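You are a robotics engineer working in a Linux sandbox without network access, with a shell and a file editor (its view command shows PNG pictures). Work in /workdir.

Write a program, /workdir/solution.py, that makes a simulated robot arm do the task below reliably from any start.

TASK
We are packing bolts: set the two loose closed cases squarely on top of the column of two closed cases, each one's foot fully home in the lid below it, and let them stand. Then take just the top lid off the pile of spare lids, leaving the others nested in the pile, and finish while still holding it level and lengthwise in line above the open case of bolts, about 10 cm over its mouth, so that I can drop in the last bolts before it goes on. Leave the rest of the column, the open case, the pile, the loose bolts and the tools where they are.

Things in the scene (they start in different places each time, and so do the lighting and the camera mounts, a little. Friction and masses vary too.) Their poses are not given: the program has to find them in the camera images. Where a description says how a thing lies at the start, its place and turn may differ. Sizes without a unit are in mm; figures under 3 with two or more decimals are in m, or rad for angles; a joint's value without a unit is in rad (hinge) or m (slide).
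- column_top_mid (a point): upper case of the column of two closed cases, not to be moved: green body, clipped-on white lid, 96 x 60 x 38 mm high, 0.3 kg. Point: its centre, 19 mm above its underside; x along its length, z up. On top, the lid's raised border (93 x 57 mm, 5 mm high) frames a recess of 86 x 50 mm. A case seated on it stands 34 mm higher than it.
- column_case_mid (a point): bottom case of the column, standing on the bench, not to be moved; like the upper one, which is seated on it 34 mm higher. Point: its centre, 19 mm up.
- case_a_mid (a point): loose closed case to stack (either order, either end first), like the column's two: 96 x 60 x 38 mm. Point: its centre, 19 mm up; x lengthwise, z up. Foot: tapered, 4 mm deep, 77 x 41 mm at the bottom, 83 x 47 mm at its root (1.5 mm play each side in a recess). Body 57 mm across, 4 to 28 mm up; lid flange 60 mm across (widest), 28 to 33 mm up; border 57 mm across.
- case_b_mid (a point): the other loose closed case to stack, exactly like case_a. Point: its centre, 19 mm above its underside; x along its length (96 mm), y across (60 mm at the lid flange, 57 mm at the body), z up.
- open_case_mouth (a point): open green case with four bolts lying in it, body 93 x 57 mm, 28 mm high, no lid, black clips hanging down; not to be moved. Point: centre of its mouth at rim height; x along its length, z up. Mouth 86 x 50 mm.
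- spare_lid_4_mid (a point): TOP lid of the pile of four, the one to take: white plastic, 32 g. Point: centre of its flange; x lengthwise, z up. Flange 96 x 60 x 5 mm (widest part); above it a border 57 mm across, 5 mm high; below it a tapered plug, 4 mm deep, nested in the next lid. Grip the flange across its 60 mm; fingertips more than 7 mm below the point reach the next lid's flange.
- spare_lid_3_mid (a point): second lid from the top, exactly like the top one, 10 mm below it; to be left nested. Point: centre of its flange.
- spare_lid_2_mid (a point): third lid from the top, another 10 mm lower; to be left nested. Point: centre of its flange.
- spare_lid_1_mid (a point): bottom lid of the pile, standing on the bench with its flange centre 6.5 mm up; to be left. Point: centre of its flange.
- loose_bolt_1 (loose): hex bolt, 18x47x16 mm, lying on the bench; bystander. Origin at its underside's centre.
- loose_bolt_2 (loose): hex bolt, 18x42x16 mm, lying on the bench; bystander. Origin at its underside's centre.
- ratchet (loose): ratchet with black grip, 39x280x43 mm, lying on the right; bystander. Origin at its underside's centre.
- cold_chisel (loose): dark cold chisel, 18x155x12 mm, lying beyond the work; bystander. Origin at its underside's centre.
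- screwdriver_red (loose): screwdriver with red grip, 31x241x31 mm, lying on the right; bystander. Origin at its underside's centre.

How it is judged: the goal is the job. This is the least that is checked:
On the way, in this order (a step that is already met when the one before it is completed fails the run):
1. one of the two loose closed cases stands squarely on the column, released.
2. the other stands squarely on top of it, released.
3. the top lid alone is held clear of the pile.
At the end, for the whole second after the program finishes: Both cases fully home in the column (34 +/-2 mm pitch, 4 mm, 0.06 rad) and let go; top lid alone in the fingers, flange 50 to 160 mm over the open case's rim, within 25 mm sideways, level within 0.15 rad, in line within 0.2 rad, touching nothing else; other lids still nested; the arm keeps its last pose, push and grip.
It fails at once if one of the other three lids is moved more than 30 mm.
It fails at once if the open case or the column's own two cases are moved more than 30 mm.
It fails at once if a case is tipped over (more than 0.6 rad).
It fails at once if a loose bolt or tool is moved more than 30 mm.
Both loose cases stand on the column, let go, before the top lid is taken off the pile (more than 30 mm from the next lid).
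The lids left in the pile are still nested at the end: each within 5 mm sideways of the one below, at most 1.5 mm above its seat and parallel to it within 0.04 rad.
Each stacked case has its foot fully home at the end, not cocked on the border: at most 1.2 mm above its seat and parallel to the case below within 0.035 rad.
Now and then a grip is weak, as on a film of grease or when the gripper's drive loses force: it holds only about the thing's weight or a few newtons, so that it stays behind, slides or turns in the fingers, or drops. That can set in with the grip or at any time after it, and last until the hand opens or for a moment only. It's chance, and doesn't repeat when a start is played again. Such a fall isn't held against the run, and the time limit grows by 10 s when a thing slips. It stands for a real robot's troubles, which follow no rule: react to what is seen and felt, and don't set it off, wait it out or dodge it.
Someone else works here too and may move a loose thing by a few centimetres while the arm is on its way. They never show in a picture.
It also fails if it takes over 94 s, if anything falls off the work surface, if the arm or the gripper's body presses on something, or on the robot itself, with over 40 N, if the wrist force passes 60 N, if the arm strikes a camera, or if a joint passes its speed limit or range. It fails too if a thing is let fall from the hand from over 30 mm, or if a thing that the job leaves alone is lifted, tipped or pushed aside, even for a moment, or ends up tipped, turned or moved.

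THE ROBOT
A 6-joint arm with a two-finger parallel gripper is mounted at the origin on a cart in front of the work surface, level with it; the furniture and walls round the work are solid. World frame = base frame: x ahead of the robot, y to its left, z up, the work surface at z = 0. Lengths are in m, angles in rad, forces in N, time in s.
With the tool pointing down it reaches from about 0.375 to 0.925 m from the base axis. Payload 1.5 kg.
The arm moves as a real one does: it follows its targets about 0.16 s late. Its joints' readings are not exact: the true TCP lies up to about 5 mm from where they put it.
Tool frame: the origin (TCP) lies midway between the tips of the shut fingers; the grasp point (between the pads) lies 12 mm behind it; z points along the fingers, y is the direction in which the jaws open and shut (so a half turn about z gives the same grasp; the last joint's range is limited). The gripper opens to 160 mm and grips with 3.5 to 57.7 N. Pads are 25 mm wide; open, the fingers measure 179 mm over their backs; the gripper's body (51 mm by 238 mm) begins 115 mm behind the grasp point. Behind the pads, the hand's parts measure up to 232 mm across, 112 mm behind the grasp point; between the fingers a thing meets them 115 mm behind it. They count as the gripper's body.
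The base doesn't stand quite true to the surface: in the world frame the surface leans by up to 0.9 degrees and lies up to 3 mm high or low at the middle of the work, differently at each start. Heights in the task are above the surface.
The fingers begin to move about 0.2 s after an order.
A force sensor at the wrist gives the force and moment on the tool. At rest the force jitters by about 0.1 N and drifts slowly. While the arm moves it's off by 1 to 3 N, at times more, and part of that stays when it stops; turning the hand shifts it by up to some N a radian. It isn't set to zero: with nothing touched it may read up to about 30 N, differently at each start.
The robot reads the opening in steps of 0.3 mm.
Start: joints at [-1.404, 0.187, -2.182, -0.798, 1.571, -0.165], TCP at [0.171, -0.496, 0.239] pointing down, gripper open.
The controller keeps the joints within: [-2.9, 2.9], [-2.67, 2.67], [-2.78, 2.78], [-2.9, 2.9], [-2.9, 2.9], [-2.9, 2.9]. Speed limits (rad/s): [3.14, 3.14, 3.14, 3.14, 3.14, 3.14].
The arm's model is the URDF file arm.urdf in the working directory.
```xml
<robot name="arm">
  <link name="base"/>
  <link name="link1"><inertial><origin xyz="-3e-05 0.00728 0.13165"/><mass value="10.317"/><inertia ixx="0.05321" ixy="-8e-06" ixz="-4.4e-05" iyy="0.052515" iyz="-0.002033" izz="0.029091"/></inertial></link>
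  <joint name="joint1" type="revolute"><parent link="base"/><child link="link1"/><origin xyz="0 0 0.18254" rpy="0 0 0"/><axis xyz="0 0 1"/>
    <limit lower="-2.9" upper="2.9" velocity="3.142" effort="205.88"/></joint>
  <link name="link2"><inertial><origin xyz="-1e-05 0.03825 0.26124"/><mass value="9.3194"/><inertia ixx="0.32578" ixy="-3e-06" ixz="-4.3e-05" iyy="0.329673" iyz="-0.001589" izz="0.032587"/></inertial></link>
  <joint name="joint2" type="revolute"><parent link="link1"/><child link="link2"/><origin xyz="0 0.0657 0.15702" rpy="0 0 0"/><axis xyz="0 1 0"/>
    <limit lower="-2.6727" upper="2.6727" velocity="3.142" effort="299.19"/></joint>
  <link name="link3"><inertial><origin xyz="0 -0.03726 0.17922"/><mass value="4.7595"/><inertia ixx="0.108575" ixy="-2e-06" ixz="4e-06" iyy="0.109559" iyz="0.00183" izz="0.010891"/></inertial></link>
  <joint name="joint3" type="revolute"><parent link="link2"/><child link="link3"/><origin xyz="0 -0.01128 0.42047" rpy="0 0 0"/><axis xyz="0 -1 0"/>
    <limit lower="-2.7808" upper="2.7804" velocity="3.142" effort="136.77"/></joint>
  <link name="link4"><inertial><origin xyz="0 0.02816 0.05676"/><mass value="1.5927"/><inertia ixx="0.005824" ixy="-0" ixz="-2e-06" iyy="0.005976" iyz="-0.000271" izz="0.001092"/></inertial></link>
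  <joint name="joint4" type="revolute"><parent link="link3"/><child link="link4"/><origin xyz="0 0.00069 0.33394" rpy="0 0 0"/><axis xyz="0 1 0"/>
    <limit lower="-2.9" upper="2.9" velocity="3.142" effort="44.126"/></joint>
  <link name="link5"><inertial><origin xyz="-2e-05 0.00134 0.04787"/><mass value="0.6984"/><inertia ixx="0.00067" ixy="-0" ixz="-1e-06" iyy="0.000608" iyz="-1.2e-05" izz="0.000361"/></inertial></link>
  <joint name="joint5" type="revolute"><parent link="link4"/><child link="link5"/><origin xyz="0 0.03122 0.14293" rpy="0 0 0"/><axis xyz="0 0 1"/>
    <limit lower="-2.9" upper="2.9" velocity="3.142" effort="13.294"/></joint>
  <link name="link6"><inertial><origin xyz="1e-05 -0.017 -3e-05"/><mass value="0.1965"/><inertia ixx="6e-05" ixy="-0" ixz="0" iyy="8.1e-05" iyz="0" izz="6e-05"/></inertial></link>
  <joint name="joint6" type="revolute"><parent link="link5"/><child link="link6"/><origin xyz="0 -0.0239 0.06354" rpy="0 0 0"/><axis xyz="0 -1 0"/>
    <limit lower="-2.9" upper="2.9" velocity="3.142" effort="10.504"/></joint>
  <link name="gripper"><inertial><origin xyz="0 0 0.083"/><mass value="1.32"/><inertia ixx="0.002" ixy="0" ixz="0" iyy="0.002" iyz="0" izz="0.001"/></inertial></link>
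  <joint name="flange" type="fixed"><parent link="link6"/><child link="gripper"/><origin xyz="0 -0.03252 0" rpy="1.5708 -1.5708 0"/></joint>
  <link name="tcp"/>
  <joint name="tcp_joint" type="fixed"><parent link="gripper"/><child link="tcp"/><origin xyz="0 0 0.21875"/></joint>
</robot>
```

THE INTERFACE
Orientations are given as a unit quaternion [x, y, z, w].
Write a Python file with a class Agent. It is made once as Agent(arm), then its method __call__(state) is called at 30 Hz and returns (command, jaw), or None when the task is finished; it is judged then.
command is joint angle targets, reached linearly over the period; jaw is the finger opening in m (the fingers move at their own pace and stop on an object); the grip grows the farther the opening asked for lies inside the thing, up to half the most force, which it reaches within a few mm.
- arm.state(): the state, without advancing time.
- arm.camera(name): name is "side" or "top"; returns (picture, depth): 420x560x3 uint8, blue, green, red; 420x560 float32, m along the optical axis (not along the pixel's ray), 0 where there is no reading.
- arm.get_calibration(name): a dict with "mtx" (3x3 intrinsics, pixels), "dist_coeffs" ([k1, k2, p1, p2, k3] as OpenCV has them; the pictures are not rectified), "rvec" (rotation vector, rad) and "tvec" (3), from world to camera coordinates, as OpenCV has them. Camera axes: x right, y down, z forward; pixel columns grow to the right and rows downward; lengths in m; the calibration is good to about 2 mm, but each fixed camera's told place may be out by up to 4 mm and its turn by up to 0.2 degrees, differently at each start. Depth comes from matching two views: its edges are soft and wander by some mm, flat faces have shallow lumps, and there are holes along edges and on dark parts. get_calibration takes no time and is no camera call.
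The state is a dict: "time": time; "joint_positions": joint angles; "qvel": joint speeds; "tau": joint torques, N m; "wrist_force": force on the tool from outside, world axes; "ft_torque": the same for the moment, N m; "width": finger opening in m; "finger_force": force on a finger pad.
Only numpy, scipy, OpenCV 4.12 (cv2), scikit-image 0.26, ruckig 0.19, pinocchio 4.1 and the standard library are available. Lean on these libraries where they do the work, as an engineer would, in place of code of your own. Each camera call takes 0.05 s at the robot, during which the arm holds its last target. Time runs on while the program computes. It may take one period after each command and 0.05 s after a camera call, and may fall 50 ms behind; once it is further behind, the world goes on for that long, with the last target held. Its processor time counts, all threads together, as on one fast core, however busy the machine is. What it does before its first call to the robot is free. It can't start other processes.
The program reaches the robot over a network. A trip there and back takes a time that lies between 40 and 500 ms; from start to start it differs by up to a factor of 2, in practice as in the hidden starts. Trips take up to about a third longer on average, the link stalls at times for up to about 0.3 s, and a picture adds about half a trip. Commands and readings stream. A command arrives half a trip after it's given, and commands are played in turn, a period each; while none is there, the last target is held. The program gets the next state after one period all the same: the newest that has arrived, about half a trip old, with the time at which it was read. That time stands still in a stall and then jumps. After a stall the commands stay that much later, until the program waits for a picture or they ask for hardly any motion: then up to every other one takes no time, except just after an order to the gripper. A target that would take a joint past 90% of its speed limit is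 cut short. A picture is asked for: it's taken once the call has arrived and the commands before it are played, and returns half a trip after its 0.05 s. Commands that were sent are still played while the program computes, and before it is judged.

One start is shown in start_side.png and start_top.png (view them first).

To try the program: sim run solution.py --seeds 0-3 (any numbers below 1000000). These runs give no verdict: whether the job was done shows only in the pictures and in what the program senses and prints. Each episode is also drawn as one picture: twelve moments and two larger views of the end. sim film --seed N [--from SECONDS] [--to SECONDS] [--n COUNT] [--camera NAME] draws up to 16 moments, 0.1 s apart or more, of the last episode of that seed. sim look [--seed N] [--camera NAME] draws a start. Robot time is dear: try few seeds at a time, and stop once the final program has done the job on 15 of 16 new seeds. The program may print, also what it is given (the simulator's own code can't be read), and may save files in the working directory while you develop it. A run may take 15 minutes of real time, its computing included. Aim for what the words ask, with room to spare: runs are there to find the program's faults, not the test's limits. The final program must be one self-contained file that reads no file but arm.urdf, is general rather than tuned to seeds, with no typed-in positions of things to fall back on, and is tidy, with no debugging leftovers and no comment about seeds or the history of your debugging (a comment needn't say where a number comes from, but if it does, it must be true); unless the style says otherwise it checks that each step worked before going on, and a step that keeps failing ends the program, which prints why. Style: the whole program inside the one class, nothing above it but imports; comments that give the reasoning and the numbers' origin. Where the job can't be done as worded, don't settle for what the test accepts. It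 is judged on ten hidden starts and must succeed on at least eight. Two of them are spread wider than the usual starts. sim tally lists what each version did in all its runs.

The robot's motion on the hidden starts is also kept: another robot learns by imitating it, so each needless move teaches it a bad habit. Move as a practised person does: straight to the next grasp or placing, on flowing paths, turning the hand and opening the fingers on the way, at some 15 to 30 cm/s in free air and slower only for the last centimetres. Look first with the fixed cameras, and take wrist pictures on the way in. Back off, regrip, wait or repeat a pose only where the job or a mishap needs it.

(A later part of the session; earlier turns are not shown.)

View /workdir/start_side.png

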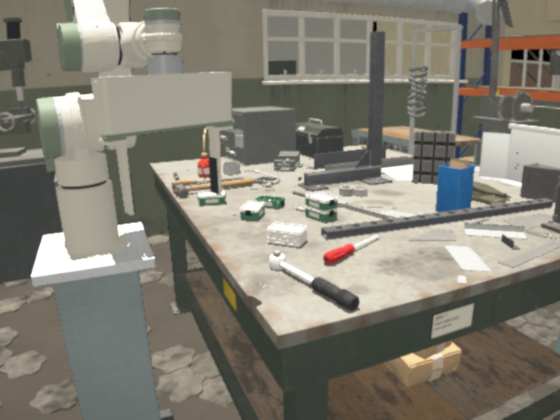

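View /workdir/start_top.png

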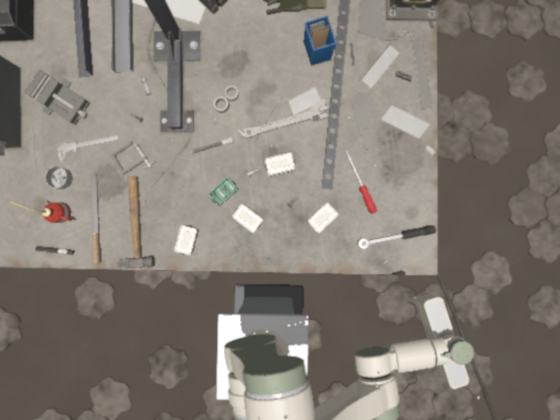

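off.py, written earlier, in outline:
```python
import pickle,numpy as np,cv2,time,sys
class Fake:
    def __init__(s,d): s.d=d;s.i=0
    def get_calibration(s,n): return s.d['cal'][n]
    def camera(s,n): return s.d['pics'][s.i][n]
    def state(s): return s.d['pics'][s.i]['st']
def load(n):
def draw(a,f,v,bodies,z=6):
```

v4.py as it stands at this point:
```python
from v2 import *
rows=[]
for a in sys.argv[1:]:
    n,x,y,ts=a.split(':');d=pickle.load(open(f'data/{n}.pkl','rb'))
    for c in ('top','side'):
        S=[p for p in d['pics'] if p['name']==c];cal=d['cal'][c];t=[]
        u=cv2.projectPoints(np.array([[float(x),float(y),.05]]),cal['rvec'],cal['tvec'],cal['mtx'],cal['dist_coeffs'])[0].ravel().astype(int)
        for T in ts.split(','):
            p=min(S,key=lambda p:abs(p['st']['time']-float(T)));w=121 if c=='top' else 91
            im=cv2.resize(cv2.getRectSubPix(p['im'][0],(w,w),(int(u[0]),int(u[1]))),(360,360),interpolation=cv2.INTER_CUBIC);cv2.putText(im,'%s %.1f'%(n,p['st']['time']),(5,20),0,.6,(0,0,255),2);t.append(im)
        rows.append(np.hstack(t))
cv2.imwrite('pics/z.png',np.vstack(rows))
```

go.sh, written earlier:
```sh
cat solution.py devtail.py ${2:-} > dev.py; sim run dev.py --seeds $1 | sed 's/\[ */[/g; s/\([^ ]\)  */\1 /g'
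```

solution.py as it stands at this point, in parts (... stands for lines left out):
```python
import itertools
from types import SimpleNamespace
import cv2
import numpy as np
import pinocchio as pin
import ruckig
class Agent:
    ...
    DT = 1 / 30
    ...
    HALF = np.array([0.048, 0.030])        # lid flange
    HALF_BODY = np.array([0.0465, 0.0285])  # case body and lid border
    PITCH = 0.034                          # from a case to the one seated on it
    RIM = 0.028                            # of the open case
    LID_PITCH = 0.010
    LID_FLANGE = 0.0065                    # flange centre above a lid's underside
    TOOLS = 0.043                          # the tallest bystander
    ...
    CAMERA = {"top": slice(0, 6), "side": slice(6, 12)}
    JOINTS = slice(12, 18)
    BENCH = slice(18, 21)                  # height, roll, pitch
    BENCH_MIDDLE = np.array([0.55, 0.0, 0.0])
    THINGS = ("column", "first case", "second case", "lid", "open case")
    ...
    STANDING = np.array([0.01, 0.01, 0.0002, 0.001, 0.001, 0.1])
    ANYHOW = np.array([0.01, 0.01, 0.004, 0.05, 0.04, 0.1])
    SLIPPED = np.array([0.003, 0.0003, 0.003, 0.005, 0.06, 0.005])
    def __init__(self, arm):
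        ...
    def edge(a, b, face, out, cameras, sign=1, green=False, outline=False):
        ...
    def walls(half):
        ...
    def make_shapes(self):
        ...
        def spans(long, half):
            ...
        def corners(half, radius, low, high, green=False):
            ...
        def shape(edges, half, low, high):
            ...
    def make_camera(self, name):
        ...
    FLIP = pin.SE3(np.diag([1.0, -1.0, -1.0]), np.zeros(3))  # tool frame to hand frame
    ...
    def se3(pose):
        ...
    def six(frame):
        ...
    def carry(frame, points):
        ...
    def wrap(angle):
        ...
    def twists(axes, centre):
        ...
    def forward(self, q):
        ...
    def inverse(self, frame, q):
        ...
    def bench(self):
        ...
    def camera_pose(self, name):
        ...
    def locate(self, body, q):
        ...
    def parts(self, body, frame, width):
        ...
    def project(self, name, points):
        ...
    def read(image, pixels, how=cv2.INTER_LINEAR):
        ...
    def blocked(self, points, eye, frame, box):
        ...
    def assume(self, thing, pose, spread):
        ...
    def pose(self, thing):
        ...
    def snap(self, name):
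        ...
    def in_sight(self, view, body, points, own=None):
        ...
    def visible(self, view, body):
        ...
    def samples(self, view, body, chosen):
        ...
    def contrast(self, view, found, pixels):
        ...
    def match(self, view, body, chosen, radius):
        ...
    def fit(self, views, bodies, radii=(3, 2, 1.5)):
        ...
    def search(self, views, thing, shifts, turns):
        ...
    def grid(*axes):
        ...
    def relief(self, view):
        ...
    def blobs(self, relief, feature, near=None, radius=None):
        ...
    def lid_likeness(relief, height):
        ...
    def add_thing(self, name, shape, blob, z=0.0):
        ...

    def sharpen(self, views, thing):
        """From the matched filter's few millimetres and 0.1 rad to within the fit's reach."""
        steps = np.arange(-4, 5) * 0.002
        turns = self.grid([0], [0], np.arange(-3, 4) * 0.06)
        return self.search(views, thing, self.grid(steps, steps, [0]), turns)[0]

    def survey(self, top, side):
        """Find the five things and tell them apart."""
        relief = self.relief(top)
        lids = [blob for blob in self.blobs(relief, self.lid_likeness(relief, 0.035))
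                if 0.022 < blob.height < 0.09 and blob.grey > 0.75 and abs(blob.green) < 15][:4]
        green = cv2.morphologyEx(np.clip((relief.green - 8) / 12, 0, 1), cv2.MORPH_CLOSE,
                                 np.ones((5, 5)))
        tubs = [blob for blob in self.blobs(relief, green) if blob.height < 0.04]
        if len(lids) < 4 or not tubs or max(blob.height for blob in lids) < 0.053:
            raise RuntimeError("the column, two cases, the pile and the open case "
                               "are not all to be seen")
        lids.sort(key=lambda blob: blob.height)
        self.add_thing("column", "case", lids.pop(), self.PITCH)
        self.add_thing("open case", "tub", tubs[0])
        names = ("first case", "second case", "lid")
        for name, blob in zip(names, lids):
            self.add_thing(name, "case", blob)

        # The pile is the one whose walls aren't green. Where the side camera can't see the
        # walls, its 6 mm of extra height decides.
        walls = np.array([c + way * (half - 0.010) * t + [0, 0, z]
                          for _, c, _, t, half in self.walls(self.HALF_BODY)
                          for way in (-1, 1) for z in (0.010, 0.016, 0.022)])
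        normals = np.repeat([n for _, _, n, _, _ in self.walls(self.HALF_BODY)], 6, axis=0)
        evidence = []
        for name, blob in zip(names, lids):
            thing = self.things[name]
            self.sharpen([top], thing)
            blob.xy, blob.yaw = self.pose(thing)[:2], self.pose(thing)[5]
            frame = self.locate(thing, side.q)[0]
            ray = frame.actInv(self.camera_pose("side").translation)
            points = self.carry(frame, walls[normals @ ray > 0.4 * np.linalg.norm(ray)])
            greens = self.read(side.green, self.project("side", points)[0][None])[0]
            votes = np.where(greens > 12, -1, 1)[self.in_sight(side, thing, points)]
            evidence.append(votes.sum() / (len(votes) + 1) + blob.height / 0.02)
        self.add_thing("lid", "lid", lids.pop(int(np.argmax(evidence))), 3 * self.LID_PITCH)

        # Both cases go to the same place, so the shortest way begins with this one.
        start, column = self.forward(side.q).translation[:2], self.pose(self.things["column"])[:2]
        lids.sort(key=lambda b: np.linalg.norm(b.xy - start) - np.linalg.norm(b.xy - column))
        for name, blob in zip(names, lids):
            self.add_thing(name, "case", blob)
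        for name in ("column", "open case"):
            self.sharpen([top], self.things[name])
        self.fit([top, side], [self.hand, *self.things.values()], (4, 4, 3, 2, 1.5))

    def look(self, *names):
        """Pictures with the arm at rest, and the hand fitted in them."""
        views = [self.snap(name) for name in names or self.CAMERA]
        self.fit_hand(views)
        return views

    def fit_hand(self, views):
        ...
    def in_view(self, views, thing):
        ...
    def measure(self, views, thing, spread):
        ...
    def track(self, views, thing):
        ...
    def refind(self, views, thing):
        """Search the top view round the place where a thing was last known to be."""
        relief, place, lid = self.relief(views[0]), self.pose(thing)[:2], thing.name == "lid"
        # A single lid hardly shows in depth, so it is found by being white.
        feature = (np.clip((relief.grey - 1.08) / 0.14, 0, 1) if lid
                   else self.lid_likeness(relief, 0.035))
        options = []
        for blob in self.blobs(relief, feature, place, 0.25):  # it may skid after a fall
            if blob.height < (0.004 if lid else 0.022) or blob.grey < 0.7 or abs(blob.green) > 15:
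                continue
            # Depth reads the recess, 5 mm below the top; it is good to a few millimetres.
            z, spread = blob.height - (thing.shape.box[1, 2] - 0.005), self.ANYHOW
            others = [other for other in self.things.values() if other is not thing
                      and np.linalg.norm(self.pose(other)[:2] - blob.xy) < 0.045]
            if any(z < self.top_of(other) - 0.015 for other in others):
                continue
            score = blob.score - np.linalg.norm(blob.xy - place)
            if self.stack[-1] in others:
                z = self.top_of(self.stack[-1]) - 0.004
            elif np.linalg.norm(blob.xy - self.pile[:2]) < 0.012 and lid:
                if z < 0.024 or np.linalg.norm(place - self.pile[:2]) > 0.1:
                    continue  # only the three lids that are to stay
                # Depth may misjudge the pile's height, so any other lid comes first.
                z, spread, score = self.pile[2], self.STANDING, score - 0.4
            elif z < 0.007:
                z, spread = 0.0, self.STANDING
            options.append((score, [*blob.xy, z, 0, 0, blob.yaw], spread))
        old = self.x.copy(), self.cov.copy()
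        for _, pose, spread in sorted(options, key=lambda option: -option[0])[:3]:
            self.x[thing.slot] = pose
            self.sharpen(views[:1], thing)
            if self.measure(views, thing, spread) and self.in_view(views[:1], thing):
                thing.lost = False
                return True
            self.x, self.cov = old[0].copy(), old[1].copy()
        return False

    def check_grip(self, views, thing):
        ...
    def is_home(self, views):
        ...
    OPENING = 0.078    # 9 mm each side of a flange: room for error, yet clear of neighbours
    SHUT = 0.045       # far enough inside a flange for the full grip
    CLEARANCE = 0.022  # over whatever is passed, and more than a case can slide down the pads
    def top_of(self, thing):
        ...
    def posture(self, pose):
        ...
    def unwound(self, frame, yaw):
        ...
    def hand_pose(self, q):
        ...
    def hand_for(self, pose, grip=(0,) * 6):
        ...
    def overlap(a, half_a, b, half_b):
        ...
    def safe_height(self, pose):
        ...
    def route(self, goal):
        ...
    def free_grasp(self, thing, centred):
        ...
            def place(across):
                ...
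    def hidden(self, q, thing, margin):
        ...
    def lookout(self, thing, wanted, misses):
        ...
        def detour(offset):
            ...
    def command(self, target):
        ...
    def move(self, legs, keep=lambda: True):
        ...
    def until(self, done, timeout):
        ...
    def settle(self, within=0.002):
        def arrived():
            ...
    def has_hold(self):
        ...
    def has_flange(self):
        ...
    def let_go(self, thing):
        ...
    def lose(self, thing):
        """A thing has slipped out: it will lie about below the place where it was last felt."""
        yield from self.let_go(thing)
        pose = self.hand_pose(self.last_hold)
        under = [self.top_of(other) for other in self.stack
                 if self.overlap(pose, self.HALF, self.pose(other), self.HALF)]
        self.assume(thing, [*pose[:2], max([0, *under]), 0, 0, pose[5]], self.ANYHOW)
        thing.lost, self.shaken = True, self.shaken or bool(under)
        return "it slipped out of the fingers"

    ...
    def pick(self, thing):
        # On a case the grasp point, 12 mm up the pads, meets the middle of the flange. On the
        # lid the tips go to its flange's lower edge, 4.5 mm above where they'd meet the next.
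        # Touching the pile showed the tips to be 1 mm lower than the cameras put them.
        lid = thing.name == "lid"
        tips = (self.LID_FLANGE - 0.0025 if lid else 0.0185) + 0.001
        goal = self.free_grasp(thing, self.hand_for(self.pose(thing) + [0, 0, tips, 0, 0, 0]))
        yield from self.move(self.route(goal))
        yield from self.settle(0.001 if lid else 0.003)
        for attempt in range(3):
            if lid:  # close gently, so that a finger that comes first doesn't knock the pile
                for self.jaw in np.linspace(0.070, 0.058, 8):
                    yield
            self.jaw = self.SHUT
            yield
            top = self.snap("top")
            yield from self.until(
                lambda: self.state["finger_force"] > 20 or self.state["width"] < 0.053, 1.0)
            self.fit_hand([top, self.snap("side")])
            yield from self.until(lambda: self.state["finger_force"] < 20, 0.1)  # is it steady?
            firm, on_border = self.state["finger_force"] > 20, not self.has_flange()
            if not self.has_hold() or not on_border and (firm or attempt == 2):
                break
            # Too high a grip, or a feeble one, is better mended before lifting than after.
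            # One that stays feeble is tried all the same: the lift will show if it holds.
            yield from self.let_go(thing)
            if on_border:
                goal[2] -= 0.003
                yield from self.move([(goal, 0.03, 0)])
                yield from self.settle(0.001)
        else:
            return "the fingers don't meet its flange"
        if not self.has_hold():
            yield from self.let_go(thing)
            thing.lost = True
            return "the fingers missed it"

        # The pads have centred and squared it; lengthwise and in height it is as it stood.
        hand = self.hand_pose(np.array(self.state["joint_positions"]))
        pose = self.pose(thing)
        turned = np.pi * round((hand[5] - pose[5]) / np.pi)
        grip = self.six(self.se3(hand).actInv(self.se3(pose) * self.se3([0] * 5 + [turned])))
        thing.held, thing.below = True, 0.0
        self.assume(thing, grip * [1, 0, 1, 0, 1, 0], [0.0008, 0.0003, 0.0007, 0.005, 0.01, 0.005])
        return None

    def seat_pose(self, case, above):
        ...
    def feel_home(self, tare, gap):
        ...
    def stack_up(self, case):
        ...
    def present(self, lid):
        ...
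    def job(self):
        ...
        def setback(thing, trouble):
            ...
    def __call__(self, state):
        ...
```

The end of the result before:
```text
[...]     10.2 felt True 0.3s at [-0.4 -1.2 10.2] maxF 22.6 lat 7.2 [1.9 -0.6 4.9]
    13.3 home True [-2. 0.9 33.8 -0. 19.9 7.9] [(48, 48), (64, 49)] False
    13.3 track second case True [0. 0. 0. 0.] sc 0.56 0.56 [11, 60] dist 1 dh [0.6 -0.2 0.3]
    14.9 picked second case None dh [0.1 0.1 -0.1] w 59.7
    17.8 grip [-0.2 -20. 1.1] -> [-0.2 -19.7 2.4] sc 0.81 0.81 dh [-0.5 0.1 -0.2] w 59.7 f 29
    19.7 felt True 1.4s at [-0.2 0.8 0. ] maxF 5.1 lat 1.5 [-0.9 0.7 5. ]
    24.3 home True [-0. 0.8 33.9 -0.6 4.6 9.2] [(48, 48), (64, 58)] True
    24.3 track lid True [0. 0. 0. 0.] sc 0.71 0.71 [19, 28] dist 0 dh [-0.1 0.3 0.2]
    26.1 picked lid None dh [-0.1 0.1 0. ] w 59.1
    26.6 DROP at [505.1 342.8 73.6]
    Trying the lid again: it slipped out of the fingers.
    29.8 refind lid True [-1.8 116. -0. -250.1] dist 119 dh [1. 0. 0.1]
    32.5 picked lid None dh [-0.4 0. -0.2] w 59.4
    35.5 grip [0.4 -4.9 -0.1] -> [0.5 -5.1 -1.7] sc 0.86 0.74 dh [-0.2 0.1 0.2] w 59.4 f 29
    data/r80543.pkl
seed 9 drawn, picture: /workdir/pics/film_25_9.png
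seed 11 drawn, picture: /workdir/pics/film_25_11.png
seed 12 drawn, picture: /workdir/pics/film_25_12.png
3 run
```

```bash
cd /workdir; python - <<'E'
exec(open('ed.py').read())
R('''        yield from self.let_go(thing)
        pose = self.hand_pose(self.last_hold)
''','''        pose = self.hand_pose(self.last_hold)
        yield from self.let_go(thing)
''')
R('''            if any(z < self.top_of(other) - 0.015 for other in others):
                continue
            score = blob.score - np.linalg.norm(blob.xy - place)
''','''            away = np.linalg.norm(blob.xy - place)
            if any(z < self.top_of(other) - 0.010 or away > 0.08 for other in others):
                continue  # it is that other thing, not something lying on it
            score = blob.score - away
''')
save()
E
cat > t_sv.py <<'E'
import sys,glob;sys.argv=['','solution.py']
from off import *
import off
src=open('solution.py').read().replace('''        self.add_thing("lid", "lid", lids.pop''','''        print(np.round(evidence,2).tolist(),[round(b.height*1e3) for b in lids],[round(b.score,2) for b in self.blobs(relief,self.lid_likeness(relief,.035)) if .022<b.height<.09 and b.grey>.75 and abs(b.green)<15][:6],[round(b.score,2) for b in tubs],end=' ')
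        self.add_thing("lid", "lid", lids.pop''')
ns={};exec(src,ns)
for n in sorted(glob.glob('data/r*.pkl')):
    d=pickle.load(open(n,'rb'));P=d['pics'];d['pics']=[dict(top=P[0]['im'],side=P[1]['im'],st=P[1]['st']),dict(top=P[-2]['im'],side=P[-1]['im'],st=P[-1]['st'])]
    f=Fake(d);a=ns['Agent'](f);top=a.snap('top');a.survey(top,a.snap('side'));o=[]
    for f.i in (0,1):
        r=a.relief(a.snap('top'));B=a.blobs(r,a.lid_likeness(r,.035))
        for k in ('lid','column'):
            o+=[[round(b.height*1e3) for b in B if np.linalg.norm(b.xy-a.pose(a.things[k])[:2])<.02]]
    print(n,o)
E
python t_sv.py
```

```text
[0.85, 0.82, 2.89] [32, 34, 41] [np.float32(0.91), np.float32(0.88), np.float32(0.84), np.float32(0.8), np.float32(0.37), np.float32(0.32)] [np.float32(0.95), np.float32(0.33), np.float32(0.29)] data/r43550.pkl [[41], [67], [32], []]
[0.63, 0.78, 2.98] [30, 33, 43] [np.float32(0.86), np.float32(0.86), np.float32(0.85), np.float32(0.82), np.float32(0.36), np.float32(0.31)] [np.float32(0.95), np.float32(0.32), np.float32(0.27)] data/r43661.pkl [[43], [68], [32], [136]]
[1.65, 2.2, 2.84] [33, 34, 40] [np.float32(0.88), np.float32(0.88), np.float32(0.85), np.float32(0.81), np.float32(0.37), np.float32(0.35)] [np.float32(0.93), np.float32(0.3), np.float32(0.3)] data/r50490.pkl [[40], [65], [38], [133]]
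[1.29, 0.86, 2.7] [32, 34, 39] [np.float32(0.89), np.float32(0.87), np.float32(0.85), np.float32(0.81), np.float32(0.38), np.float32(0.3)] [np.float32(0.95), np.float32(0.33), np.float32(0.31)] data/r52306.pkl [[39], [67], [27], [137]]
[0.68, 2.68, 0.88] [31, 35, 36] [np.float32(0.89), np.float32(0.87), np.float32(0.87), np.float32(0.83), np.float32(0.36), np.float32(0.3)] [np.float32(0.96), np.float32(0.33), np.float32(0.31)] data/r52690.pkl [[35], [65], [28], [134]]
[1.68, 0.9, 2.75] [34, 35, 38] [np.float32(0.88), np.float32(0.87), np.float32(0.84), np.float32(0.83), np.float32(0.36), np.float32(0.32)] [np.float32(0.94), np.float32(0.31), np.float32(0.28)] data/r52714.pkl [[38], [65], [], [135]]
[0.87, 1.47, 2.83] [35, 36, 39] [np.float32(0.88), np.float32(0.88), np.float32(0.87), np.float32(0.76), np.float32(0.34), np.float32(0.32)] [np.float32(0.95), np.float32(0.31), np.float32(0.31), np.float32(0.25)] data/r53916.pkl [[39], [71], [26], [140]]
[1.68, 0.9, 2.83] [34, 35, 39] [np.float32(0.9), np.float32(0.88), np.float32(0.88), np.float32(0.87), np.float32(0.31), np.float32(0.29)] [np.float32(0.96), np.float32(0.31), np.float32(0.3)] data/r63315.pkl [[40], [66], [21], []]
[0.77, 0.86, 2.74] [33, 34, 38] [np.float32(0.88), np.float32(0.86), np.float32(0.85), np.float32(0.83), np.float32(0.35), np.float32(0.31)] [np.float32(0.96), np.float32(0.3), np.float32(0.3)] data/r64830.pkl [[38], [69], [31], [137]]
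[0.91, 0.82, 2.42] [33, 34, 38] [np.float32(0.91), np.float32(0.89), np.float32(0.88), np.float32(0.8), np.float32(0.36), np.float32(0.31)] [np.float32(0.95), np.float32(0.32), np.float32(0.31)] data/r74402.pkl [[38], [65], [28], [136]]
[0.97, 1.56, 2.69] [33, 34, 39] [np.float32(0.9), np.float32(0.86), np.float32(0.84), np.float32(0.75), np.float32(0.35)] [np.float32(0.96), np.float32(0.31), np.float32(0.27)] data/r80543.pkl [[39], [70], [30], [135]]
[0.6, 0.81, 2.94] [29, 33, 42] [np.float32(0.89), np.float32(0.83), np.float32(0.82), np.float32(0.79), np.float32(0.38), np.float32(0.28)] [np.float32(0.94), np.float32(0.3), np.float32(0.28)] data/r81924.pkl [[42], [66], [33], []]
```

```bash
cd /workdir; sed -e 's/^ns={};exec(src,ns)/src=src.replace("            evidence.append(","            print(greens.round().astype(int),self.in_sight(side, thing, points)*1,self.project(\\"side\\", points)[0].mean(0));evidence.append(");ns={};exec(src,ns)/' -e "s/sorted(glob.glob('data\/r\*.pkl'))/['data\/r50490.pkl','data\/r52306.pkl','data\/r80543.pkl']/" t_sv.py > t2.py; python t2.py; python v4.py r50490:.55:.05:0.3,4.1
```

View /workdir/pics/z.png

```text
[26 27 15  6  2 -2 19 16 16 -3 -3 -4] [1 1 1 1 1 1 1 1 1 1 1 1] [277.7 214.5]
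[-1  3 -1 26 15  7] [1 1 1 0 1 1] [304.9 203.6]
[-4 -4 -5 -4 -4 -5] [1 1 1 1 1 1] [243.2 205.3]
[1.65, 2.2, 2.84] [33, 34, 40] [np.float32(0.88), np.float32(0.88), np.float32(0.85), np.float32(0.81), np.float32(0.37), np.float32(0.35)] [np.float32(0.93), np.float32(0.3), np.float32(0.3)] data/r50490.pkl [[40], [65], [38], [133]]
[23 18 12 26 28 27 17 27 26 10 12 10] [1 1 1 1 1 1 1 1 1 1 1 1] [278.6 231.6]
[28 30 27 32 30 30] [1 1 1 1 1 1] [291.2 213.2]
[ 4  8 -3 -2  0  0 23 20  0 -5 -5 -5] [0 0 0 0 0 0 0 0 0 1 1 1] [252.8 203.3]
[1.29, 0.86, 2.7] [32, 34, 39] [np.float32(0.89), np.float32(0.87), np.float32(0.85), np.float32(0.81), np.float32(0.38), np.float32(0.3)] [np.float32(0.95), np.float32(0.33), np.float32(0.31)] data/r52306.pkl [[39], [67], [27], [137]]
[ 3 12 13  5 17 26 39 36 14 12 19 11] [0 0 1 0 0 1 1 1 1 1 1 1] [259.7 206.9]
[ 8 10  8 37 34 29 40 38 26  8 15 11] [1 1 1 1 1 1 1 1 1 1 1 1] [277.5 220.9]
[3 2 3 3 3 2] [1 1 1 0 0 0] [227.1 195. ]
[0.97, 1.56, 2.69] [33, 34, 39] [np.float32(0.9), np.float32(0.86), np.float32(0.84), np.float32(0.75), np.float32(0.35)] [np.float32(0.96), np.float32(0.31), np.float32(0.27)] data/r80543.pkl [[39], [70], [30], [135]]
```

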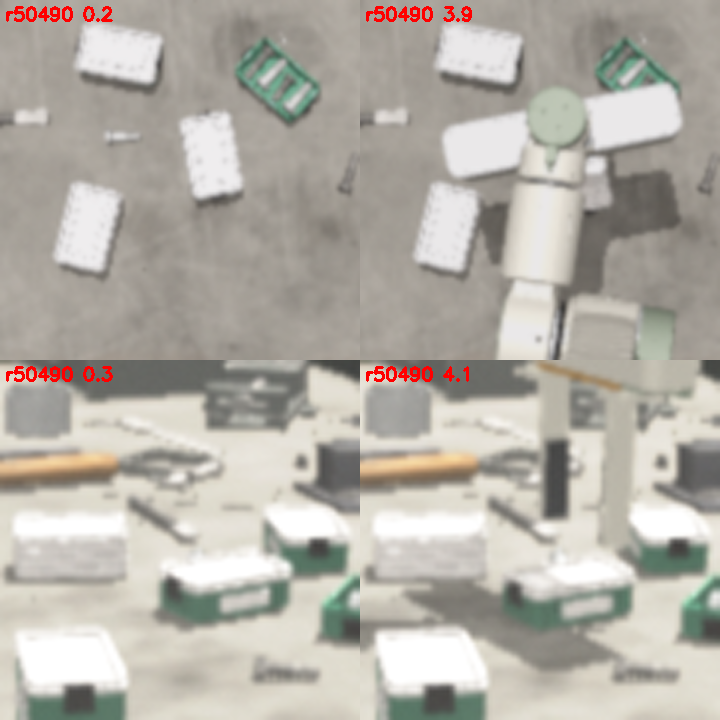

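```bash
cd /workdir; python - <<'E'
exec(open('ed.py').read())
between("        self.add_thing(\"column\", \"case\", lids.pop()","    def look(self",'''        self.add_thing("column", "case", lids.pop(), self.PITCH)
        self.add_thing("open case", "tub", tubs[0])
        names = ("first case", "second case", "lid")
        for name, blob in zip(names, lids):
            self.add_thing(name, "case", blob)
        for thing in self.things.values():
            self.sharpen([top], thing)
        for name, blob in zip(names, lids):
            blob.xy, blob.yaw = self.pose(self.things[name])[:2], self.pose(self.things[name])[5]

        # The pile is the one whose walls aren't green. Where the side camera can't see the
        # walls, its 6 mm of extra height decides. A trial fit lines the cameras up for this.
        untried, radii = (self.x.copy(), self.cov.copy()), (4, 4, 3, 2, 1.5)
        self.fit([top, side], list(self.things.values()), radii[:3])
        evidence = [blob.height / 0.02 - self.greenness(side, self.things[name])
                    for name, blob in zip(names, lids)]
        self.x, self.cov = untried
        self.add_thing("lid", "lid", lids.pop(int(np.argmax(evidence))), 3 * self.LID_PITCH)

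        # Both cases go to the same place, so the shortest way begins with this one.
        start, column = self.forward(side.q).translation[:2], self.pose(self.things["column"])[:2]
        lids.sort(key=lambda b: np.linalg.norm(b.xy - start) - np.linalg.norm(b.xy - column))
        for name, blob in zip(names, lids):
            self.add_thing(name, "case", blob)
        self.fit([top, side], [self.hand, *self.things.values()], radii)

''')
R("    def survey(self",'''    def greenness(self, side, thing):
        """From +1 for green walls, beside label and clips, to -1 for white; 0 if hidden."""
        frame = self.locate(thing, side.q)[0]
        eye = frame.actInv(self.camera_pose("side").translation)
        points = self.carry(frame, np.array(
            [c + way * (half - 0.010) * t + [0, 0, z]
             for _, c, n, t, half in self.walls(self.HALF_BODY)
             if n @ eye > 0.4 * np.linalg.norm(eye)
             for way in (-1, 1) for z in (0.011, 0.016, 0.021)]))
        greens = self.read(side.green, self.project("side", points)[0][None])[0]
        votes = np.where(greens > 12, 1, -1)[self.in_sight(side, thing, points)]
        return votes.sum() / (len(votes) + 1)

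    def survey(self''')
save()
E
python t_sv.py | sed 's/np.float32//g' | cut -c1-50; sed -i "s/^PLANS=.*/PLANS={63315:{'first case':.8,'lid':0.1},50490:{'second case':1.5,'lid':.3}}/" drop.py; sh go.sh 9,11 drop.py
```

```text
[0.69, 0.79, 2.89] [32, 34, 41] [(0.91), (0.88), (
[0.63, 0.78, 2.98] [30, 33, 43] [(0.86), (0.86), (
[0.73, 0.87, 2.84] [33, 34, 40] [(0.88), (0.88), (
[0.68, 0.86, 2.7] [32, 34, 39] [(0.89), (0.87), (0
[0.68, 2.68, 0.88] [31, 35, 36] [(0.89), (0.87), (
[0.75, 0.9, 2.75] [34, 35, 38] [(0.88), (0.87), (0
[0.87, 0.85, 2.82] [35, 36, 39] [(0.88), (0.88), (
[1.68, 0.9, 2.83] [34, 35, 39] [(0.9), (0.88), (0.
[0.77, 0.86, 2.74] [33, 34, 38] [(0.88), (0.86), (
[0.86, 0.82, 2.42] [33, 34, 38] [(0.91), (0.89), (
[0.75, 0.79, 2.69] [33, 34, 39] [(0.9), (0.86), (0
[0.6, 0.81, 2.94] [29, 33, 42] [(0.89), (0.83), (0
seed 9: ran (44.65 s, 0.49 s of it while the program computed)
  peaks (forces smoothed over 0.04 s; joint_speed as a share of its limit): {'wrist_N': 6.15, 'joint_speed': 0.55}; upsets: ['case_a was moved 22 mm at 2.9 s']
  printed:
    0.3 {'column': [368, -252, 1430], 'open case': [671, -64, 850], 'first case': [577, 13, 216], 'second case': [698, 126, 1385], 'lid': [490, 158, 2914]}
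    4.1 track first case True [-18.9 -10.1 0. 21.2] sc 0.73 0.24 [13, 91] dist 2 dh [-1.3 0.3 1.3]
    5.9 picked first case None dh [-0.4 0.1 0.1] w 59.7
    8.8 grip [-0.3 -20.2 0.9] -> [-0.3 -19.9 -4.5] sc 0.81 0.73 dh [0.3 -0.3 -0. ] w 59.7 f 29
    10.7 felt True 1.3s at [-0.5 -1. -0.1] maxF 5.3 lat 1.0 [-0.8 0.5 5.3]
    14.7 home True [-0.8 0.2 33.5 1.6 -2.6 -3.9] [(48, 48), (42, 41)] True
    14.7 track second case True [0. 0. 0. 0.] sc 0.75 0.75 [18, 52] dist 1 dh [0. -0.8 -0.3]
    16.3 picked second case None dh [0.1 -0.1 0.3] w 59.7
    17.8 DROP at [552.3 -43.7 125.4]
    Trying the second case again: it slipped out of the fingers.
    20.8 refind second case True [35.1 23.1 -0. 2.2] dist 120 dh [0.2 0. -0.3]
    23.7 picked second case None dh [0.2 0.1 -0. ] w 59.7
    26.6 grip [-0.3 -20.2 0.2] -> [-0.5 -20. -4.6] sc 0.81 0.75 dh [-0. 0.2 -0.3] w 59.7 f 29
    28.6 felt True 1.4s at [-0.6 -0.8 -0.3] maxF 6.0 lat 1.0 [-0.9 0.5 6. ]
    32.6 home True [-0.7 0.2 34. 0.5 -4.5 6.4] [(48, 48), (42, 28)] True
    32.6 track lid True [0. 0. 0. 0.] sc 0.63 0.62 [18, 22] dist 0 dh [0.1 0. 0.2]
    34.3 picked lid None dh [0.2 0.1 0.3] w 59.1
    34.7 DROP at [493.8 159.4 55.2]
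    Trying the lid again: it slipped out of the fingers.
    37.6 refind lid True [-21.5 27.9 30. -154.7] dist 180 dh [-0.4 0.2 0.1]
    40.3 picked lid None dh [0.5 -0.1 0.3] w 59.1
    42.9 grip [-0.7 -5.6 1.4] -> [-0.8 -5.8 3.2] sc 0.86 0.86 dh [-0.5 0.3 -0.4] w 59.1 f 29
    data/r50490.pkl
seed 11: ran (40.27 s, 0.47 s of it while the program computed)
  peaks (forces smoothed over 0.04 s; joint_speed as a share of its limit): {'wrist_N': 8.09, 'joint_speed': 0.3}
  printed:
    0.3 {'column': [497, 23, 1744], 'open case': [658, -56, 1576], 'first case': [396, 194, 1611], 'second case': [559, 199, 2195], 'lid': [510, -138, 1234]}
    4.6 track first case True [0. 0. 0. 0.] sc 0.93 0.93 [20, 52] dist 4 dh [-1.7 -0.2 0.7]
    6.2 picked first case None dh [-0.2 -0. 0.1] w 59.7
    7.0 DROP at [405.7 183.5 109.5]
    Trying the first case again: it slipped out of the fingers.
    10.3 refind first case True [-52. 32.9 -0. -256.3] dist 90 dh [-0.9 0.1 -0.2]
    12.2 picked first case None dh [-0.6 -0.1 -0.1] w 59.7
    14.7 grip [0. -20.2 -0. ] -> [-0. -19.6 0.6] sc 0.80 0.80 dh [-0.1 0.1 0.2] w 59.7 f 29
    16.7 felt True 1.6s at [-0.5 -1.1 0. ] maxF 6.7 lat 1.5 [-1.5 0.2 6.7]
    19.7 home True [0.4 -0.4 33.9 -1.4 3.8 -2.1] [(48, 47), (64, 63)] True
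    19.7 track second case True [0. 0. 0. 0.] sc 0.95 0.95 [38, 0] dist 60 dh [0. 0.4 0.3]
    21.6 picked second case None dh [-0.3 0.4 -0. ] w 59.7
    24.0 grip [0.3 -20.2 0.5] -> [0.6 -19.6 6.2] sc 0.81 0.81 dh [0.2 -0.2 0.2] w 59.7 f 29
    25.9 felt True 1.3s at [0.2 0.9 0.2] maxF 7.0 lat 1.2 [-1.2 -0.2 7. ]
    28.9 home True [-0.5 0.9 34.3 1.3 2.6 2.7] [(48, 47), (42, 41)] True
    28.9 track lid True [0. 0. 0. 0.] sc 0.87 0.87 [16, 28] dist 0 dh [0.1 -0.2 -0.2]
    30.5 picked lid None dh [-0.2 -0.1 -0. ] w 59.4
    30.7 DROP at [514.2 -136.5 37. ]
    Trying the lid again: it slipped out of the fingers.
    33.6 refind lid True [-0.4 0.3 30. -3. ] dist 120 dh [0.2 -0.2 0.1]
    36.1 picked lid None dh [-0.2 0. -0.1] w 59.4
    38.6 grip [-0.1 -5.1 0.2] -> [-0.1 -5.3 0.1] sc 0.86 0.85 dh [-0.3 -0. -0.2] w 59.4 f 29
    data/r63315.pkl
seed 9 drawn, picture: /workdir/pics/film_27_9.png
seed 11 drawn, picture: /workdir/pics/film_27_11.png
2 run
```

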